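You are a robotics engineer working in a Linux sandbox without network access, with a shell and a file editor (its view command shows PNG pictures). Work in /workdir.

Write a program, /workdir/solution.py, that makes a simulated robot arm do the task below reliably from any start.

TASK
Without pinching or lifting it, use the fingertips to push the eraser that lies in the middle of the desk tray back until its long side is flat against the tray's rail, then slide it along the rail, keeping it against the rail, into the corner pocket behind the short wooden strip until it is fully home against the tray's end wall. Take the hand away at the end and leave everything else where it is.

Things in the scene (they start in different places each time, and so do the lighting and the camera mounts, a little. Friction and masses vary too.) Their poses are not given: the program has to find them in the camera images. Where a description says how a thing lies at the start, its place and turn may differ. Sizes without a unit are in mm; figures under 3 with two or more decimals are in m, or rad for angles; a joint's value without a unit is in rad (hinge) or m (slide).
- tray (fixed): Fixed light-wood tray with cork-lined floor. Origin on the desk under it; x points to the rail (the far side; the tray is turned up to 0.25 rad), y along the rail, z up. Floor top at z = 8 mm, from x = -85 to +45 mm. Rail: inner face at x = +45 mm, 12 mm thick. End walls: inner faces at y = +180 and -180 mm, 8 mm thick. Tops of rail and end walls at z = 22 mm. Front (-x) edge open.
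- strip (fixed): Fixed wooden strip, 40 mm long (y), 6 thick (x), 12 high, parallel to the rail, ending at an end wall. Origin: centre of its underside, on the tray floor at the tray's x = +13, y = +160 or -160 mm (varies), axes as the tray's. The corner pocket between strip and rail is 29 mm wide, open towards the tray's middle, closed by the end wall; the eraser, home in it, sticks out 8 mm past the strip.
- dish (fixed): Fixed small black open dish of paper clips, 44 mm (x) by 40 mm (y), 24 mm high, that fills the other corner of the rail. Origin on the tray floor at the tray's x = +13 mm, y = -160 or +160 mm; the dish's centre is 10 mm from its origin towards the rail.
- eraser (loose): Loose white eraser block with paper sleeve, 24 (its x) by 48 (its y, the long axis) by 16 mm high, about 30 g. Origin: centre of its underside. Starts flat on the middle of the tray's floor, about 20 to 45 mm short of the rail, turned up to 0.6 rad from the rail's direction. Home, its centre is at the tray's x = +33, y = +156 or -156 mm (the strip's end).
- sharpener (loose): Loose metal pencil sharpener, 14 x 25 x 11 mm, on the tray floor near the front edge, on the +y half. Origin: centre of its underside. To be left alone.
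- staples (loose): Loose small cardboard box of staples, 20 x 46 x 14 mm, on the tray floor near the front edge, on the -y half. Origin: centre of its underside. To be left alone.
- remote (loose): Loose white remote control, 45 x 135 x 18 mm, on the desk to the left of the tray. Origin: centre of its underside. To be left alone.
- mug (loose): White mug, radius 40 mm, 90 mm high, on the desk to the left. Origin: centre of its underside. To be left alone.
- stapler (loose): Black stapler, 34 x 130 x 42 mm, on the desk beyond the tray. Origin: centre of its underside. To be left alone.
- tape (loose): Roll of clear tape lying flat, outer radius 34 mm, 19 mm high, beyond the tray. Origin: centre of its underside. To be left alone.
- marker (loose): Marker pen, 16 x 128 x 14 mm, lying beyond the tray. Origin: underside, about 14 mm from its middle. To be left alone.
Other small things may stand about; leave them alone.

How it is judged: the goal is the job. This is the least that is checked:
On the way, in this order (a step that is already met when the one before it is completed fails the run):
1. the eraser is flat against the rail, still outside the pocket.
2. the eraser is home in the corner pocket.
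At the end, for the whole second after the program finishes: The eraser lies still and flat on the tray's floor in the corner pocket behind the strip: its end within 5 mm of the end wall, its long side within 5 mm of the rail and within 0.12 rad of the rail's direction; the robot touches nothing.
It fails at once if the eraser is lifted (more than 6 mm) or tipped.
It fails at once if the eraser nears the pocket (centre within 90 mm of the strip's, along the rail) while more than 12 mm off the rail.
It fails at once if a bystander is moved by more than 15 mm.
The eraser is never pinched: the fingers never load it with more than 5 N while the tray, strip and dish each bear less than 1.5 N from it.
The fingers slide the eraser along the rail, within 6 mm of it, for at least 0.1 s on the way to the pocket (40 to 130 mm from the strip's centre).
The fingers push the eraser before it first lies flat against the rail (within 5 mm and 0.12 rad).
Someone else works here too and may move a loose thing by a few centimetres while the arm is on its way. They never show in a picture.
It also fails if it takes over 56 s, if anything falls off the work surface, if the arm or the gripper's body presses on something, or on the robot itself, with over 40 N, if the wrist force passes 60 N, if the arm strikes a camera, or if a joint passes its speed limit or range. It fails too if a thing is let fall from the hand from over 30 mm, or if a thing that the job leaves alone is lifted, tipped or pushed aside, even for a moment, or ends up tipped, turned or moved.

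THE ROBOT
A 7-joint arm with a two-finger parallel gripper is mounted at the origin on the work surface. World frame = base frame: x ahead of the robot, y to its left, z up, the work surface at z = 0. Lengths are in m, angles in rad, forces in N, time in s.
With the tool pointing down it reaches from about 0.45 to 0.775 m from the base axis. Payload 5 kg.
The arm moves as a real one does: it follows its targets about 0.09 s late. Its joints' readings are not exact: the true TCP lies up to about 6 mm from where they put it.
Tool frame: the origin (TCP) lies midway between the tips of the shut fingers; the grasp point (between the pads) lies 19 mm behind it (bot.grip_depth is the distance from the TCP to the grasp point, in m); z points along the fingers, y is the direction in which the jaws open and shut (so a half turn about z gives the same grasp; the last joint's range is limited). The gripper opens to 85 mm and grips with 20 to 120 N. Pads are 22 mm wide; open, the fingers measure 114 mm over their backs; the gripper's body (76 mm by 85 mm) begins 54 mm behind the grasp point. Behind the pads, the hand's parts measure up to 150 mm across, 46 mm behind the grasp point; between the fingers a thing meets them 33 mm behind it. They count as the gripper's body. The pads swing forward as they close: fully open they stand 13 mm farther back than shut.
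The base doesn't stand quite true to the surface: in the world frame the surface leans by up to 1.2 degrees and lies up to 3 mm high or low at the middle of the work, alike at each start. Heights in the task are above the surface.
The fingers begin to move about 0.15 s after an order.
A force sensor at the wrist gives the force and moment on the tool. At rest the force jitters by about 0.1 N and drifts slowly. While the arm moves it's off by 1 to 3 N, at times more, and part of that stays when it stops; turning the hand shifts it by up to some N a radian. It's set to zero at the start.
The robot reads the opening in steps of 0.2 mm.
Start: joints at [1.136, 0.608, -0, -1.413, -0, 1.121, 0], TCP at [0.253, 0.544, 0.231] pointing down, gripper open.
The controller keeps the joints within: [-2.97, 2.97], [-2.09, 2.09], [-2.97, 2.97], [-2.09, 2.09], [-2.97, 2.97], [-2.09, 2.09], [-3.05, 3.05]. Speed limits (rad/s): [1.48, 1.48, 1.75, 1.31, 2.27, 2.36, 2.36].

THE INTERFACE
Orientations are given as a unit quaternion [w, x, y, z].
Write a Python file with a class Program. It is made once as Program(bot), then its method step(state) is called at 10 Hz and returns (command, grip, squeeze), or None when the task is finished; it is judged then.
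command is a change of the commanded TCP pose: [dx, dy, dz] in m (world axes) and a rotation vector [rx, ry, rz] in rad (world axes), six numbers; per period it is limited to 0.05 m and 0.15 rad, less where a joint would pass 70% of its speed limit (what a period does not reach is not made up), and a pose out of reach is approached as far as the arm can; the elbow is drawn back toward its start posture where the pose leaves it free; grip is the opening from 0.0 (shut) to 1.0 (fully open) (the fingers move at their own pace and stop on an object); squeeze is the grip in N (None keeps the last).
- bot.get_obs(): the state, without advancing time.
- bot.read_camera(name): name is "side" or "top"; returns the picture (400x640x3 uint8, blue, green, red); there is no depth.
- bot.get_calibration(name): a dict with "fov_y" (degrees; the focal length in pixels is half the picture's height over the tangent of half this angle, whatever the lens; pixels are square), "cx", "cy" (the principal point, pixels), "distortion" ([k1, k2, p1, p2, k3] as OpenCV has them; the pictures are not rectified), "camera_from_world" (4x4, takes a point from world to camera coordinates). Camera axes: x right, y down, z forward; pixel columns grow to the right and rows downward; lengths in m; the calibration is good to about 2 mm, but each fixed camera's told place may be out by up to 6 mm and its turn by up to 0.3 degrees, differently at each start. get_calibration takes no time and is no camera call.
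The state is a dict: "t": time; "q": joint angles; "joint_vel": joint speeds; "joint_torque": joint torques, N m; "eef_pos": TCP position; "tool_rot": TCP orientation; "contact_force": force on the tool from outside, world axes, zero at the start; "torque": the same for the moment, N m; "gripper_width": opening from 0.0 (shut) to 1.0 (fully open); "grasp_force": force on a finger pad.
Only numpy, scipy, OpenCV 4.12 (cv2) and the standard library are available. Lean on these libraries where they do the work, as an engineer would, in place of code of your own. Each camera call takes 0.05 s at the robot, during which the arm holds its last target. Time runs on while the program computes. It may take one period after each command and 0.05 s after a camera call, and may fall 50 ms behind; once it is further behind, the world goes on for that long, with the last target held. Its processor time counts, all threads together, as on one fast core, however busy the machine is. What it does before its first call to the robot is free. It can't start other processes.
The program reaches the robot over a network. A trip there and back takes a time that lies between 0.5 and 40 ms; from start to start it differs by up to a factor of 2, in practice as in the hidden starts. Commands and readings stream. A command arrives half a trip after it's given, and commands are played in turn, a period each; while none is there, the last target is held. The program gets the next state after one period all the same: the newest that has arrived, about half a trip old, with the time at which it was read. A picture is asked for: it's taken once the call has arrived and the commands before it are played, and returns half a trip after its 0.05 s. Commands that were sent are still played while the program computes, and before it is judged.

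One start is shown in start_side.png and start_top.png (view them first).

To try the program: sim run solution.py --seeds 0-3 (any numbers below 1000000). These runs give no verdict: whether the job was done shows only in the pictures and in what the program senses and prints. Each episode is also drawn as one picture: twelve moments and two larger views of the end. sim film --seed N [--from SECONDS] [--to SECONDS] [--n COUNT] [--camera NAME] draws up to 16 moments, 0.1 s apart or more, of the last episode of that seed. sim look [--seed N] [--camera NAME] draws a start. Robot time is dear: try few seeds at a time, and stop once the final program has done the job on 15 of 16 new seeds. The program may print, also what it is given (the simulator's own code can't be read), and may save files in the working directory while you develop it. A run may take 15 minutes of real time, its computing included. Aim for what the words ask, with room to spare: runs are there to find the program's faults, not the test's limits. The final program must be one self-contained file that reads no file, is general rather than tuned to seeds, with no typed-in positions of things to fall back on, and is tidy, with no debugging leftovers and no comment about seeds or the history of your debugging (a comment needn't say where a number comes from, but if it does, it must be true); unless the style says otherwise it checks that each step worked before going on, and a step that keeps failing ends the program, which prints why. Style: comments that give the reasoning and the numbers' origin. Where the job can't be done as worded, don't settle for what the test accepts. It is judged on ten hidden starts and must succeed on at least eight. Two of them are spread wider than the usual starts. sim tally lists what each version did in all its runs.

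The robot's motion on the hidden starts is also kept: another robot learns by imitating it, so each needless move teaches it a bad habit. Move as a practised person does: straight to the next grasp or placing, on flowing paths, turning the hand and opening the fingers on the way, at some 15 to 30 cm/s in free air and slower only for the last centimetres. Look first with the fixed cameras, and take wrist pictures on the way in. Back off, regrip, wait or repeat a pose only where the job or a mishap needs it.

View /workdir/start_side.png

View /workdir/start_top.png

```bash
cd /workdir; ls -la; sim --help; sim run --help; sim look --help; sim film --help; nproc; python3 -V
```

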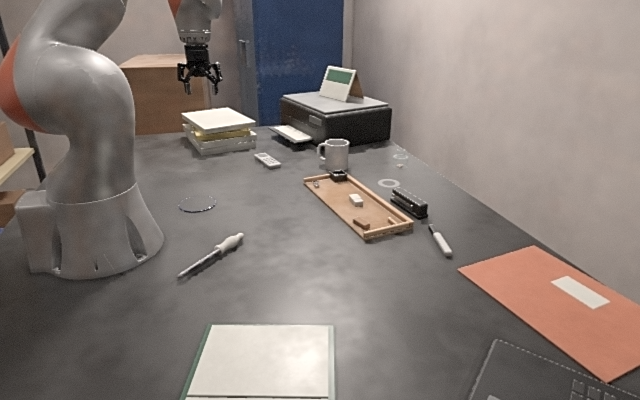

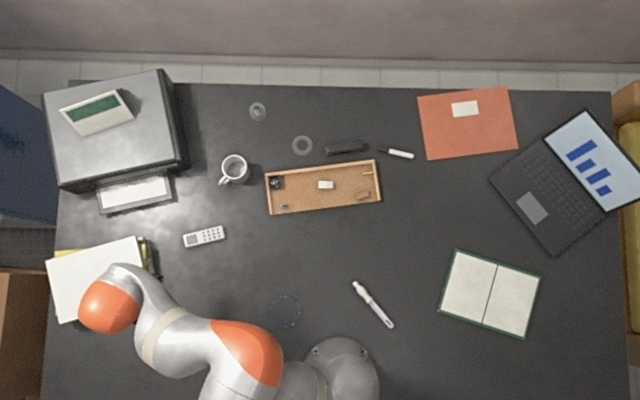

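```text
total 688
drwxr-xr-x  3 agent agent   4096 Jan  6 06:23 .
drwxr-xr-x 23 root  root    4096 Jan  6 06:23 ..
drwxr-xr-x  2 agent agent   4096 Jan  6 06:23 pics
-rw-r--r--  1 agent agent 333328 Jan  1  1970 start_side.png
-rw-r--r--  1 agent agent 356206 Jan  1  1970 start_top.png
usage: sim [-h] {run,look,film,tally} ...

positional arguments:
  {run,look,film,tally}

options:
  -h, --help            show this help message and exit
usage: sim run [-h] [--seeds SEEDS] [--film] program

positional arguments:
  program

options:
  -h, --help     show this help message and exit
  --seeds SEEDS
  --film
usage: sim look [-h] [--seed SEED] [--camera CAMERA]

options:
  -h, --help       show this help message and exit
  --seed SEED
  --camera CAMERA
usage: sim film [-h] [--seed SEED] [--from START] [--to STOP] [--n N]
                [--camera CAMERA]

options:
  -h, --help       show this help message and exit
  --seed SEED
  --from START
  --to STOP
  --n N
  --camera CAMERA
4
Python 3.13.15
```

```bash
cd /workdir; mkdir -p data; cat > grab.py <<'E'
import numpy as np, cv2, pickle, time, os
class Program:
    def __init__(s,bot):
        s.bot=bot
        d={'obs':bot.get_obs()}
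        for n in('top','side'):
            d[n]=[bot.read_camera(n) for _ in range(3)]
            d['c'+n]=bot.get_calibration(n)
        print(d['obs'],d['ctop'],d['cside'],bot.grip_depth,[a for a in dir(bot) if a[0]!='_'])
        pickle.dump(d,open('data/g%d.pkl'%len(os.listdir('data')),'wb'))
    def step(s,st): return None
E
sim run grab.py --seeds 0-1; ls data pics; sim look --seed 3; ls pics; python3 -c "import matplotlib"
```

```text
seed 0: ran (1.72 s)
  peaks (forces smoothed over 0.04 s; joint_speed as a share of its limit): {'wrist_N': 0.03, 'joint_speed': 0.0}
  printed:
    {'t': 0.0, 'q': array([ 1.13599855e+00,  6.07799426e-01,  2.73275013e-06, -1.41319902e+00,
            3.98096898e-08,  1.12059615e+00,  2.83343482e-06]), 'joint_vel': array([-0.00334651, -0.00136246, -0.00262944, -0.00028385,  0.00147083,
            0.00486495,  0.00056606]), 'joint_torque': array([ 4.21291823e-01, -5.84508631e+01, -2.99204254e-01,  2.38726747e+01,
           -6.25725190e-01, -1.20787791e-03,  6.25876790e-03]), 'eef_pos': array([0.25273027, 0.54416408, 0.23132179]), 'tool_rot': array([-1.49800791e-07,  8.42979108e-01,  5.37946302e-01, -1.24905629e-06]), 'contact_force': array([0., 0., 0.]), 'torque': array([-0.00446669, -0.00288922, -0.00671861]), 'grasp_force': 0.0, 'gripper_width': 1.0009953161592504} {'fov_y': 40.69212579434032, 'cx': 325.8028626392563, 'cy': 204.52453567861977, 'distortion': array([0.03663611, 0.        , 0.        , 0.        , 0.        ]), 'camera_from_world': array([[-0.00734223, -0.9999597 ,  0.00516588,  0.06409973],
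           [-0.989476  ,  0.00651849, -0.14455016,  0.55371096],
           [ 0.14451066, -0.00617283, -0.98948399,  1.76170854],
           [ 0.        ,  0.        ,  0.        ,  1.        ]])} {'fov_y': 51.3059859652148, 'cx': 322.72040243034076, 'cy': 188.55084358138072, 'distortion': array([0.00387417, 0.        , 0.        , 0.        , 0.        ]), 'camera_from_world': array([[ 0.95922212, -0.28221839,  0.01567487, -0.51784224],
           [-0.09623073, -0.37821262, -0.92070346,  0.1153556 ],
           [ 0.26576788,  0.88165072, -0.38994799,  0.95747723],
           [ 0.        ,  0.        ,  0.        ,  1.        ]])} 0.0187 ['PlanningError', 'get_calibration', 'get_obs', 'grip_depth', 'read_camera']
seed 1: ran (1.72 s)
  peaks (forces smoothed over 0.04 s; joint_speed as a share of its limit): {'wrist_N': 0.03, 'joint_speed': 0.0}
  printed:
    {'t': 0.0, 'q': array([ 1.13600033e+00,  6.07801059e-01,  2.46830268e-07, -1.41320080e+00,
            5.43357247e-07,  1.12060086e+00, -6.89899061e-07]), 'joint_vel': array([-0.00286538, -0.00014056,  0.00364784,  0.00256249,  0.00188384,
            0.00236751,  0.00150868]), 'joint_torque': array([ 4.22208083e-01, -5.84440453e+01, -2.95926668e-01,  2.38807906e+01,
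           -6.19651941e-01,  1.41065180e-03,  6.15201880e-03]), 'eef_pos': array([0.25272942, 0.54416177, 0.23132017]), 'tool_rot': array([ 2.44229854e-06,  8.42978288e-01,  5.37947586e-01, -4.41287221e-06]), 'contact_force': array([0., 0., 0.]), 'torque': array([ 0.00662999, -0.01516911,  0.00448793]), 'grasp_force': 0.0, 'gripper_width': 1.0009953161592504} {'fov_y': 40.69212579434032, 'cx': 325.8028626392563, 'cy': 204.52453567861977, 'distortion': array([0.03663611, 0.        , 0.        , 0.        , 0.        ]), 'camera_from_world': array([[-1.99743762e-02, -9.99800278e-01, -6.54583808e-04,
             8.87408028e-02],
           [-9.88510310e-01,  1.98469267e-02, -1.49844811e-01,
             5.47621517e-01],
           [ 1.49827875e-01, -2.34599378e-03, -9.88709312e-01,
             1.78179729e+00],
           [ 0.00000000e+00,  0.00000000e+00,  0.00000000e+00,
             1.00000000e+00]])} {'fov_y': 51.3059859652148, 'cx': 322.72040243034076, 'cy': 188.55084358138072, 'distortion': array([0.00387417, 0.        , 0.        , 0.        , 0.        ]), 'camera_from_world': array([[ 0.95530085, -0.29507293, -0.01822774, -0.50747929],
           [-0.13497507, -0.38046656, -0.91489176,  0.13873785],
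           [ 0.26302474,  0.87645716, -0.40328752,  0.95306512],
           [ 0.        ,  0.        ,  0.        ,  1.        ]])} 0.0187 ['PlanningError', 'get_calibration', 'get_obs', 'grip_depth', 'read_camera']
2 run
data:
g0.pkl
g1.pkl

pics:
picture: /workdir/pics/look_1.png
look_1.png
Traceback (most recent call last):
  File "<string>", line 1, in <module>
    import matplotlib
ModuleNotFoundError: No module named 'matplotlib'
```

```bash
cd /workdir; sim run grab.py --seeds 2-11 | grep seed; cat > v.py <<'E'
import pickle,cv2,numpy as np
T=[];S=[]
for i in range(12):
    d=pickle.load(open(f'data/g{i}.pkl','rb'))
    def crop(n,w,h,k):
        c=d['c'+n];f=200/np.tan(np.radians(c['fov_y'])/2);p=c['camera_from_world']@[.62,0,0,1]
        u,v=int(f*p[0]/p[2]+c['cx']),int(f*p[1]/p[2]+c['cy'])
        return cv2.resize(d[n][0][v-h:v+h,u-w:u+w],None,fx=k,fy=k,interpolation=cv2.INTER_CUBIC)
    T.append(crop('top',100,60,3));S.append(crop('side',100,60,3))
for n,L in(('T',T),('S',S)):cv2.imwrite(f'pics/{n}.png',np.vstack([np.hstack(L[i:i+3]) for i in range(0,12,3)]))
E
python3 v.py; ls pics; ls
```

View /workdir/pics/T.png

View /workdir/pics/S.png

```text
seed 2: ran (1.76 s)
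seed 3: ran (1.7 s)
seed 4: ran (1.73 s)
seed 5: ran (1.75 s)
seed 6: ran (1.69 s)
seed 7: ran (1.69 s)
seed 8: ran (1.71 s)
seed 9: ran (1.72 s)
seed 10: ran (1.74 s)
seed 11: ran (1.71 s)
S.png
T.png
look_1.png
data
grab.py
pics
start_side.png
start_top.png
v.py
```

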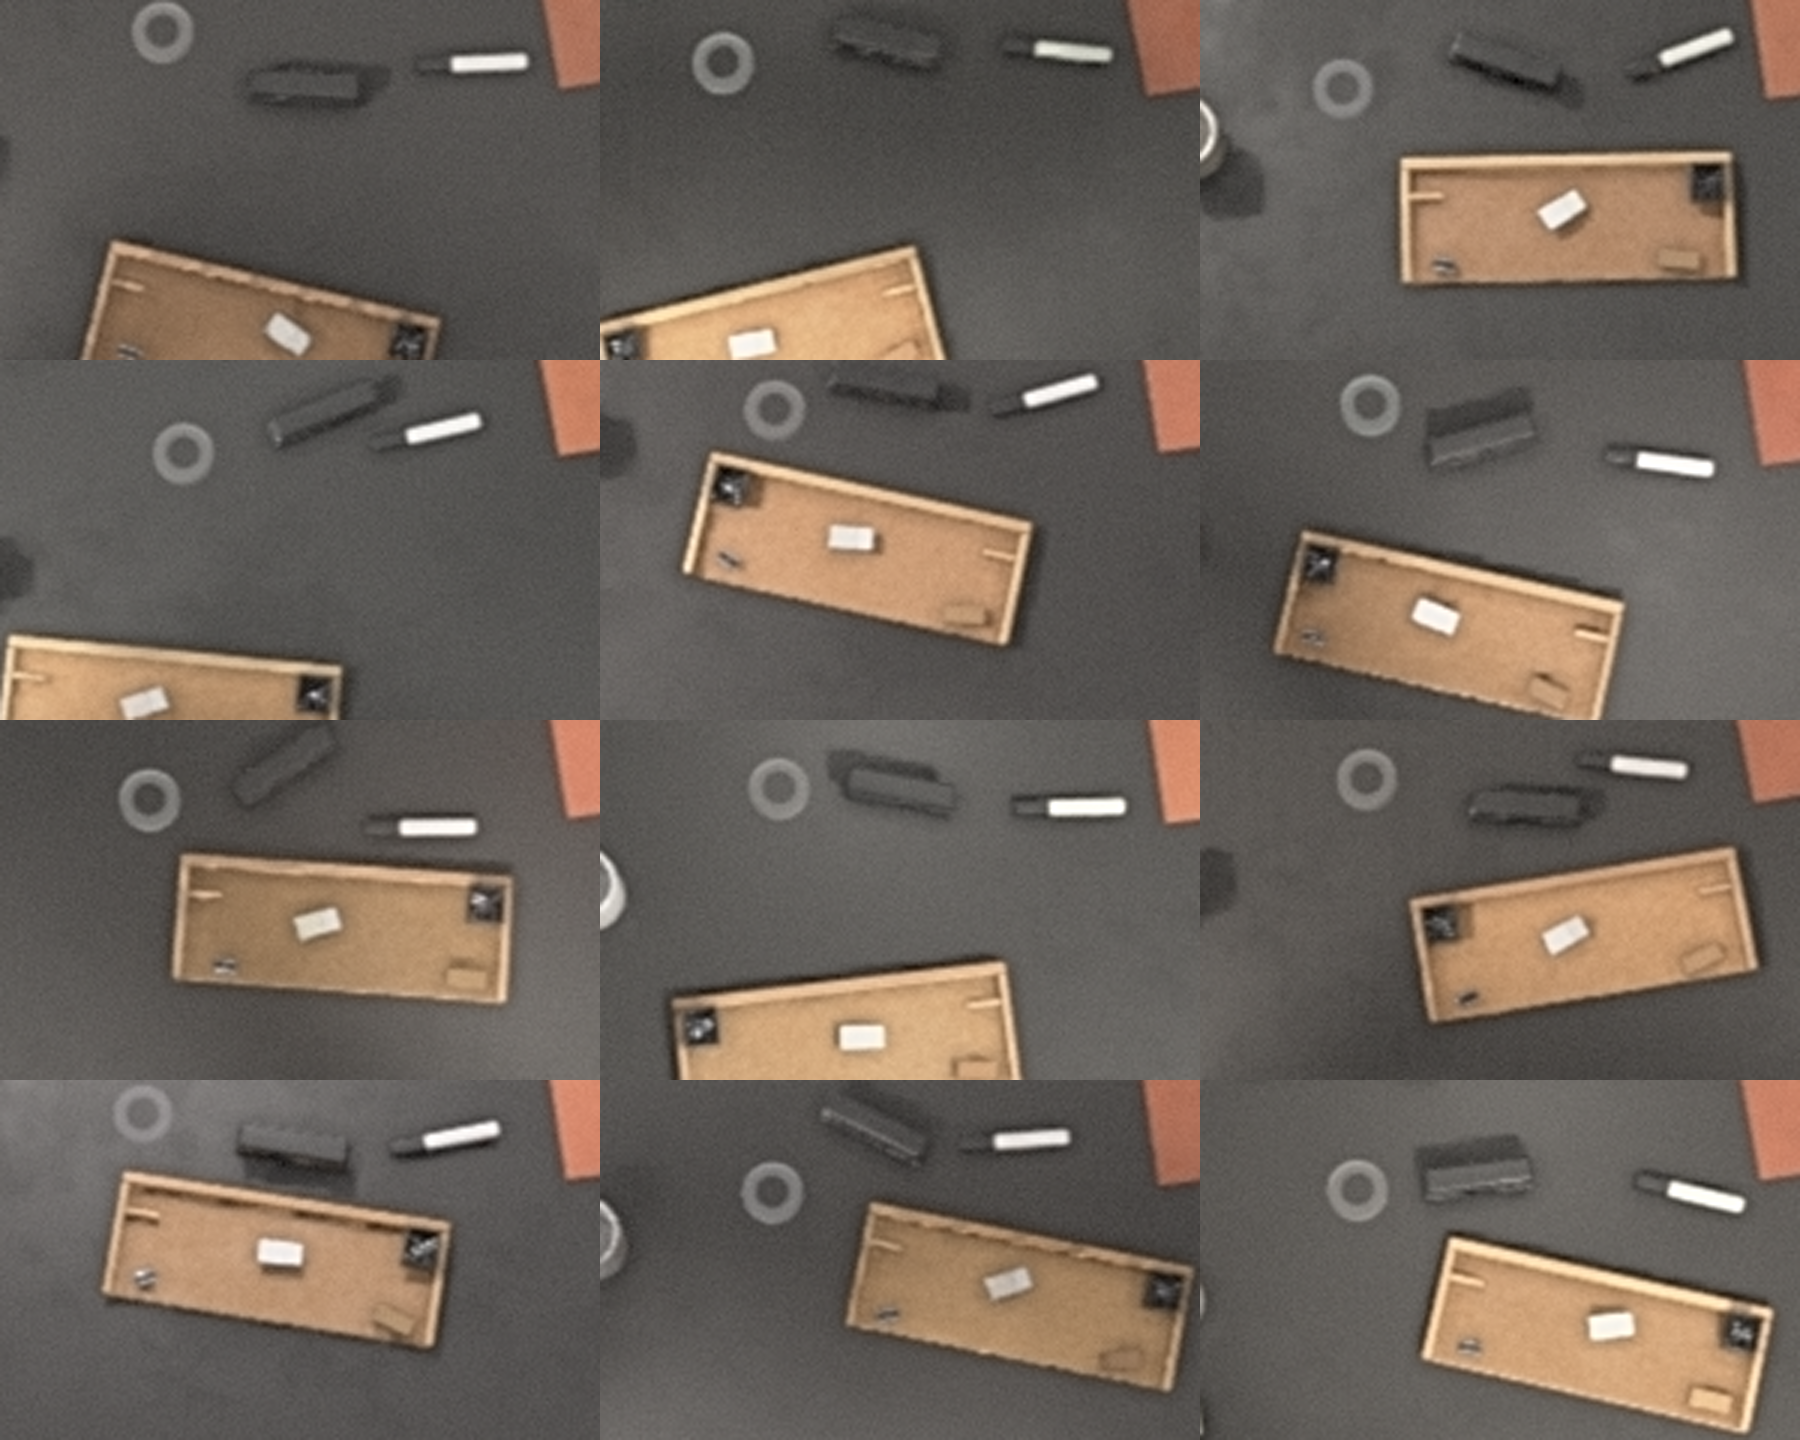

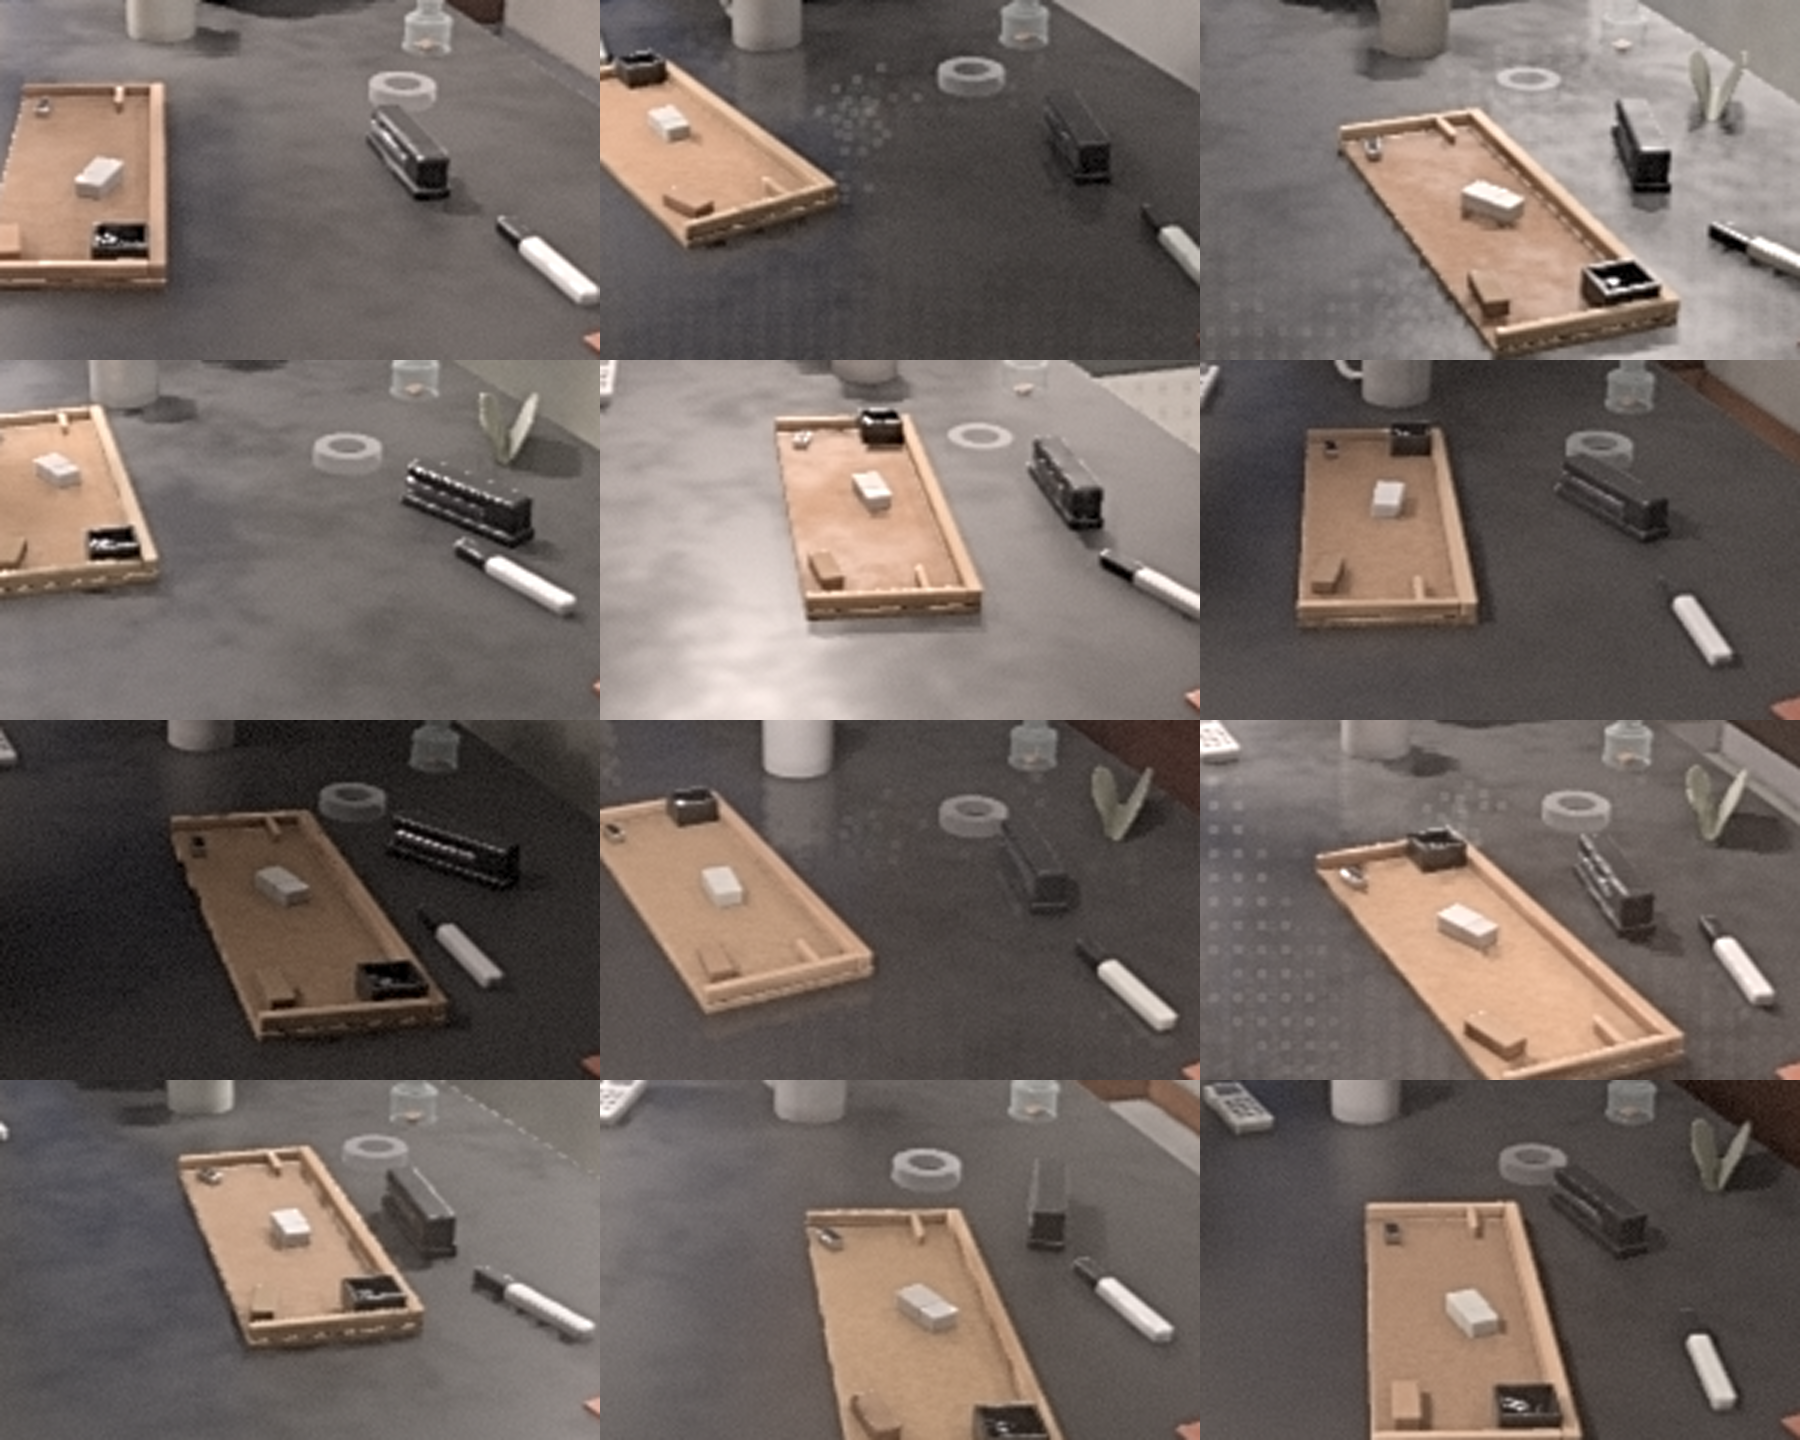

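```bash
cd /workdir; cat > per.py <<'E'
import cv2
import numpy as np
from scipy.optimize import least_squares
from scipy.special import expit

MM = 1e-3
def box(x0, x1, y0, y1, z0, z1):
    return MM * np.array([[x, y, z] for x in (x0, x1) for y in (y0, y1) for z in (z0, z1)], float)
FLOOR = 8 * MM
TRAY_BOXES = [box(-85, 57, -188, 188, 0, 8), box(45, 57, -188, 188, 0, 22),
              box(-85, 57, 180, 188, 0, 22), box(-85, 57, -188, -180, 0, 22)]
ERASER_BOX = box(-12, 12, -24, 24, 8, 24)

def rot_z(a):
    c, s = np.cos(a), np.sin(a)
    return np.array([[c, -s, 0], [s, c, 0], [0, 0, 1]])
def place(points, pose):
    return np.asarray(points) @ rot_z(pose[2]).T + [pose[0], pose[1], 0]
def wrap_half(a):
    return (a + np.pi / 2) % np.pi - np.pi / 2

class Camera:
    def __init__(self, cal):
        f = 200 / np.tan(np.radians(cal["fov_y"]) / 2)
        self.K = np.array([[f, 0, cal["cx"]], [0, f, cal["cy"]], [0, 0, 1]])
        self.dist = np.asarray(cal["distortion"], float)
        T = np.asarray(cal["camera_from_world"])
        self.R, self.t = T[:3, :3], T[:3, 3].copy()
        self.rvec = cv2.Rodrigues(self.R)[0]
    @property
    def centre(self): return -self.R.T @ self.t
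    def project(self, points):
        return cv2.projectPoints(np.asarray(points, float).reshape(-1, 3), self.rvec, self.t, self.K, self.dist)[0][:, 0]
    def on_plane(self, pixels, z):
        n = cv2.undistortPoints(np.asarray(pixels, float).reshape(-1, 1, 2), self.K, self.dist)[:, 0]
        rays = np.c_[n, np.ones(len(n))] @ self.R
        return self.centre + rays * ((z - self.centre[2]) / rays[:, 2:])
    def outside(self, boxes, pixels):
        best = np.inf
        for corners in self.project(boxes).reshape(-1, 8, 2):
            hull = corners[cv2.convexHull(corners.astype(np.float32), returnPoints=False)[:, 0]]
            edge = np.roll(hull, -1, 0) - hull
            normal = edge[:, ::-1] * [1, -1] / (np.hypot(*edge.T)[:, None] + 1e-9)
            best = np.minimum(best, (normal @ pixels.T - (normal * hull).sum(1)[:, None]).max(0))
        return best
    def near(self, boxes, margin):
        uv = self.project(boxes)
        lo = np.maximum(uv.min(0) - margin, 0).astype(int)
        hi = np.minimum(uv.max(0) + margin + 1, [640, 400]).astype(int)
        return np.mgrid[lo[0]:hi[0], lo[1]:hi[1]].reshape(2, -1).T

def fit_outline(cam, score, shape, guess, scale, valid=None, bands=(5, 3)):
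    p = np.array(guess, float)
    for band in bands:
        px = cam.near(shape(p), band)
        px = px[np.abs(cam.outside(shape(p), px)) < band]
        if valid is not None: px = px[valid[px[:, 1], px[:, 0]]]
        seen = score[px[:, 1], px[:, 0]]
        fit = least_squares(lambda d: expit(-cam.outside(shape(p + d*scale), px) / (0.15*band)) - seen, np.zeros(len(p)), method='lm', max_nfev=40, xtol=1e-3, ftol=1e-3)
        p = p + fit.x*scale
    return p, np.sqrt(np.mean(fit.fun**2))

def warmth(img):
    b, _, r = cv2.split(img.astype(np.float32))
    return (r - b) / (r + b + 10)

def find_tray(cam, img):
    warm = cv2.GaussianBlur(warmth(img), (0, 0), 1)
    best=None
    for thr in (0.16,0.12,0.20):
        mask = cv2.morphologyEx((warm > thr).astype(np.uint8), cv2.MORPH_OPEN, np.ones((3, 3)))
        for c in cv2.findContours(mask, cv2.RETR_EXTERNAL, cv2.CHAIN_APPROX_SIMPLE)[0]:
            if cv2.contourArea(c) < 2000: continue
            (x, y), (w, h), a = cv2.minAreaRect(cam.on_plane(c, 0.015)[:, :2].astype(np.float32))
            if w > h: w, h, a = h, w, a + 90
            err = np.hypot(w - 0.142, h - 0.376)
            yaw = wrap_half(np.radians(a))
            if best is None or err < best[0]: best = err, [x + 0.014 * np.cos(yaw), y + 0.014 * np.sin(yaw), yaw]
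        if best and best[0]<0.02: break
    shape = lambda p: place(TRAY_BOXES, p)
    px = cam.near(shape(best[1]), 8); d = cam.outside(shape(best[1]), px)
    red = img[..., 2].astype(np.float32) - img[..., 0]
    v = red[px[:, 1], px[:, 0]]
    lo, hi = np.median(v[(d > 3) & (d < 8)]), np.median(v[(d < -2) & (d > -6)])
    pose, rms = fit_outline(cam, np.clip((red - lo) / (hi - lo), 0, 1), shape, best[1], np.array([.003,.003,.02]))
    return pose, rms, best[0]

def patch(cam, img, tray, x, y, z):
    g = np.array([[a, b, z] for a in np.linspace(*x, 6) for b in np.linspace(*y, 6)]) * MM
    uv = np.rint(cam.project(place(g, tray))).astype(int)
    return img[uv[:, 1], uv[:, 0]].astype(float)

def find_eraser(cam, img, tray, guess=None, hand=None):
    region = np.zeros(img.shape[:2], np.uint8)
    cv2.fillConvexPoly(region, cv2.convexHull(np.rint(cam.project(place(box(-78, 42, -105, 105, 16, 16), tray))).astype(np.int32)), 1)
    cork = np.median(img[region > 0], 0)
    f = img.astype(np.float32)
    # zero on cork in light or shade
    white = f[..., 0] - f[..., 2] * cork[0] / cork[2]
    sm = cv2.GaussianBlur(white, (0, 0), 2) * region
    _, peak, _, uv = cv2.minMaxLoc(sm)
    c = cam.on_plane([uv], 0.018)[0]
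    score = np.clip(white / peak, 0, 1)
    shape = lambda p: place([ERASER_BOX], p)
    px = cam.near(shape([c[0], c[1], tray[2]]), 8); seen = score[px[:, 1], px[:, 0]]
    yaw = min(tray[2] + np.linspace(-1.5, 1.5, 13), key=lambda a: np.sum((expit(-cam.outside(shape([c[0], c[1], a]), px)) - seen) ** 2))
    pose, rms = fit_outline(cam, score, shape, [c[0], c[1], yaw], np.array([.003,.003,.1]))
    return pose, rms, peak/cork[2], score
E
cat > t1.py <<'E'
from per import *
import pickle,time
np.set_printoptions(precision=3,suppress=True,linewidth=200)
rows=[]
for i in range(12):
    d=pickle.load(open(f'data/g{i}.pkl','rb'));top,side=Camera(d['ctop']),Camera(d['cside'])
    row=[]
    for k in (0,1):
        t=time.process_time()
        tr,rms,err=find_tray(top,d['top'][k]);t1=time.process_time()
        e,r,pk,sc=find_eraser(top,d['top'][k],tr);e2,r2,pk2,sc2=find_eraser(side,d['side'][k],tr)
        loc=rot_z(-tr[2])[:2,:2]@(e-tr)[:2]
        print(i,tr,'%.2f %.3f'%(rms,err),'er',loc*1e3,'%.2f'%(e[2]-tr[2]),'%.2f %.2f|%.2f %.2f'%(r,pk,r2,pk2),'side-top',(e2-e)*[1e3,1e3,1],[int(np.median(patch(top,d['top'][k],tr,(6,40),(s*145,s*175),20)[:,2])) for s in(1,-1)],'%.2f %.2f'%(t1-t,time.process_time()-t1))
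    for cam,im,s,p in((top,d['top'][1],sc,e),(side,d['side'][1],sc2,e2)):
        uv=cam.project(place(ERASER_BOX,p));u,v=uv.mean(0).astype(int)
        for I in(im,cv2.cvtColor((s*255).astype(np.uint8),cv2.COLOR_GRAY2BGR)):
            c=cv2.resize(I[v-18:v+18,u-18:u+18],None,fx=6,fy=6,interpolation=cv2.INTER_NEAREST)
            cv2.polylines(c,[cv2.convexHull(((uv-[u-18,v-18]+.5)*6).astype(np.int32))],True,(0,255,0));row.append(c)
    rows.append(np.hstack(row))
cv2.imwrite('pics/e.png',np.vstack([np.hstack(rows[i:i+2]) for i in range(0,12,2)]))
print(top.centre,side.centre)
E
python3 t1.py
```

View /workdir/pics/e.png

```text
0 [ 0.45   0.046 -0.248] 0.20 0.011 er [  0.969 -28.681] -0.38 0.07 0.45|0.28 0.26 side-top [-1.635 11.688  0.12 ] [127, 61] 0.09 0.08
0 [ 0.45   0.046 -0.248] 0.20 0.011 er [  0.987 -28.631] -0.37 0.07 0.45|0.28 0.26 side-top [-1.691 11.568  0.115] [130, 59] 0.07 0.07
1 [0.446 0.161 0.225] 0.19 0.016 er [-6.368 18.504] -0.06 0.07 0.36|0.24 0.24 side-top [ 6.345 -5.088 -0.125] [83, 185] 0.07 0.06
1 [0.446 0.161 0.225] 0.18 0.016 er [-6.377 18.391] -0.06 0.07 0.36|0.24 0.24 side-top [ 6.421 -4.956 -0.127] [82, 184] 0.06 0.06
2 [ 0.593 -0.072  0.043] 0.21 0.016 er [-6.142  3.734] 0.54 0.07 0.45|0.37 0.28 side-top [ 2.332 21.294 -0.151] [151, 56] 0.05 0.06
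2 [ 0.593 -0.072  0.043] 0.21 0.016 er [-6.105  3.682] 0.53 0.07 0.45|0.37 0.28 side-top [ 2.32  20.982 -0.149] [148, 59] 0.05 0.06
3 [ 0.44   0.156 -0.111] 0.19 0.013 er [-5.802 26.997] 0.41 0.06 0.39|0.21 0.25 side-top [ 1.28  25.834 -0.089] [201, 62] 0.05 0.05
3 [ 0.44   0.156 -0.111] 0.19 0.012 er [-5.838 27.007] 0.41 0.06 0.39|0.21 0.25 side-top [ 1.255 25.568 -0.092] [199, 65] 0.05 0.06
4 [ 0.624  0.048 -0.203] 0.19 0.018 er [-4.731 11.685] 0.17 0.07 0.39|0.29 0.24 side-top [ 1.383 30.7   -0.136] [66, 172] 0.06 0.05
4 [ 0.624  0.048 -0.203] 0.19 0.017 er [-4.77  11.625] 0.17 0.06 0.38|0.29 0.24 side-top [ 1.427 30.8   -0.134] [65, 171] 0.05 0.06
5 [ 0.532  0.055 -0.217] 0.20 0.017 er [-5.919 20.409] -0.16 0.07 0.46|0.18 0.32 side-top [ 4.103 12.441  0.036] [66, 175] 0.06 0.05
5 [ 0.532  0.055 -0.217] 0.20 0.017 er [-5.91  20.437] -0.16 0.07 0.46|0.18 0.32 side-top [ 4.109 12.446  0.036] [64, 177] 0.06 0.08
6 [ 0.604 -0.045 -0.061] 0.20 0.016 er [-11.712  28.87 ] 0.35 0.04 0.37|0.27 0.31 side-top [ 6.841 27.043 -0.163] [130, 83] 0.06 0.06
6 [ 0.604 -0.045 -0.061] 0.20 0.015 er [-11.715  28.962] 0.35 0.04 0.37|0.27 0.31 side-top [ 6.801 27.251 -0.173] [132, 84] 0.06 0.05
7 [0.47  0.061 0.143] 0.20 0.019 er [ -9.07  -16.923] -0.09 0.08 0.37|0.17 0.25 side-top [-0.231  3.597 -0.043] [80, 192] 0.04 0.04
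7 [0.47  0.061 0.143] 0.20 0.020 er [ -9.102 -16.917] -0.09 0.07 0.37|0.17 0.25 side-top [-0.242  3.672 -0.042] [84, 189] 0.06 0.08
8 [ 0.592 -0.089  0.137] 0.18 0.012 er [-11.779  21.443] 0.34 0.07 0.40|0.34 0.25 side-top [-7.732 18.944 -0.239] [69, 177] 0.07 0.08
8 [ 0.592 -0.089  0.136] 0.18 0.012 er [-11.757  21.381] 0.34 0.07 0.40|0.34 0.25 side-top [-7.753 18.97  -0.239] [69, 175] 0.07 0.07
9 [ 0.636  0.03  -0.131] 0.20 0.015 er [-8.047 -3.821] 0.06 0.08 0.42|0.26 0.26 side-top [ 1.796 30.254 -0.078] [146, 74] 0.06 0.07
9 [ 0.636  0.03  -0.13 ] 0.19 0.014 er [-8.054 -3.794] 0.05 0.07 0.42|0.26 0.26 side-top [ 1.799 30.164 -0.076] [148, 74] 0.04 0.04
10 [ 0.598 -0.137 -0.179] 0.20 0.019 er [-2.203 13.543] 0.52 0.06 0.34|0.28 0.25 side-top [ 6.928 25.001 -0.166] [136, 55] 0.03 0.05
10 [ 0.598 -0.137 -0.179] 0.20 0.020 er [-2.172 13.53 ] 0.52 0.06 0.34|0.28 0.25 side-top [ 6.951 25.091 -0.168] [135, 56] 0.03 0.07
11 [ 0.547 -0.107 -0.235] 0.20 0.017 er [ -1.34 -14.67] 0.34 0.08 0.40|0.21 0.29 side-top [13.512 22.076 -0.05 ] [183, 72] 0.07 0.07
11 [ 0.547 -0.107 -0.235] 0.20 0.017 er [ -1.336 -14.678] 0.34 0.08 0.40|0.21 0.29 side-top [13.506 21.984 -0.051] [183, 73] 0.07 0.07
[0.283 0.074 1.854] [ 0.26  -0.949  0.53 ]
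```

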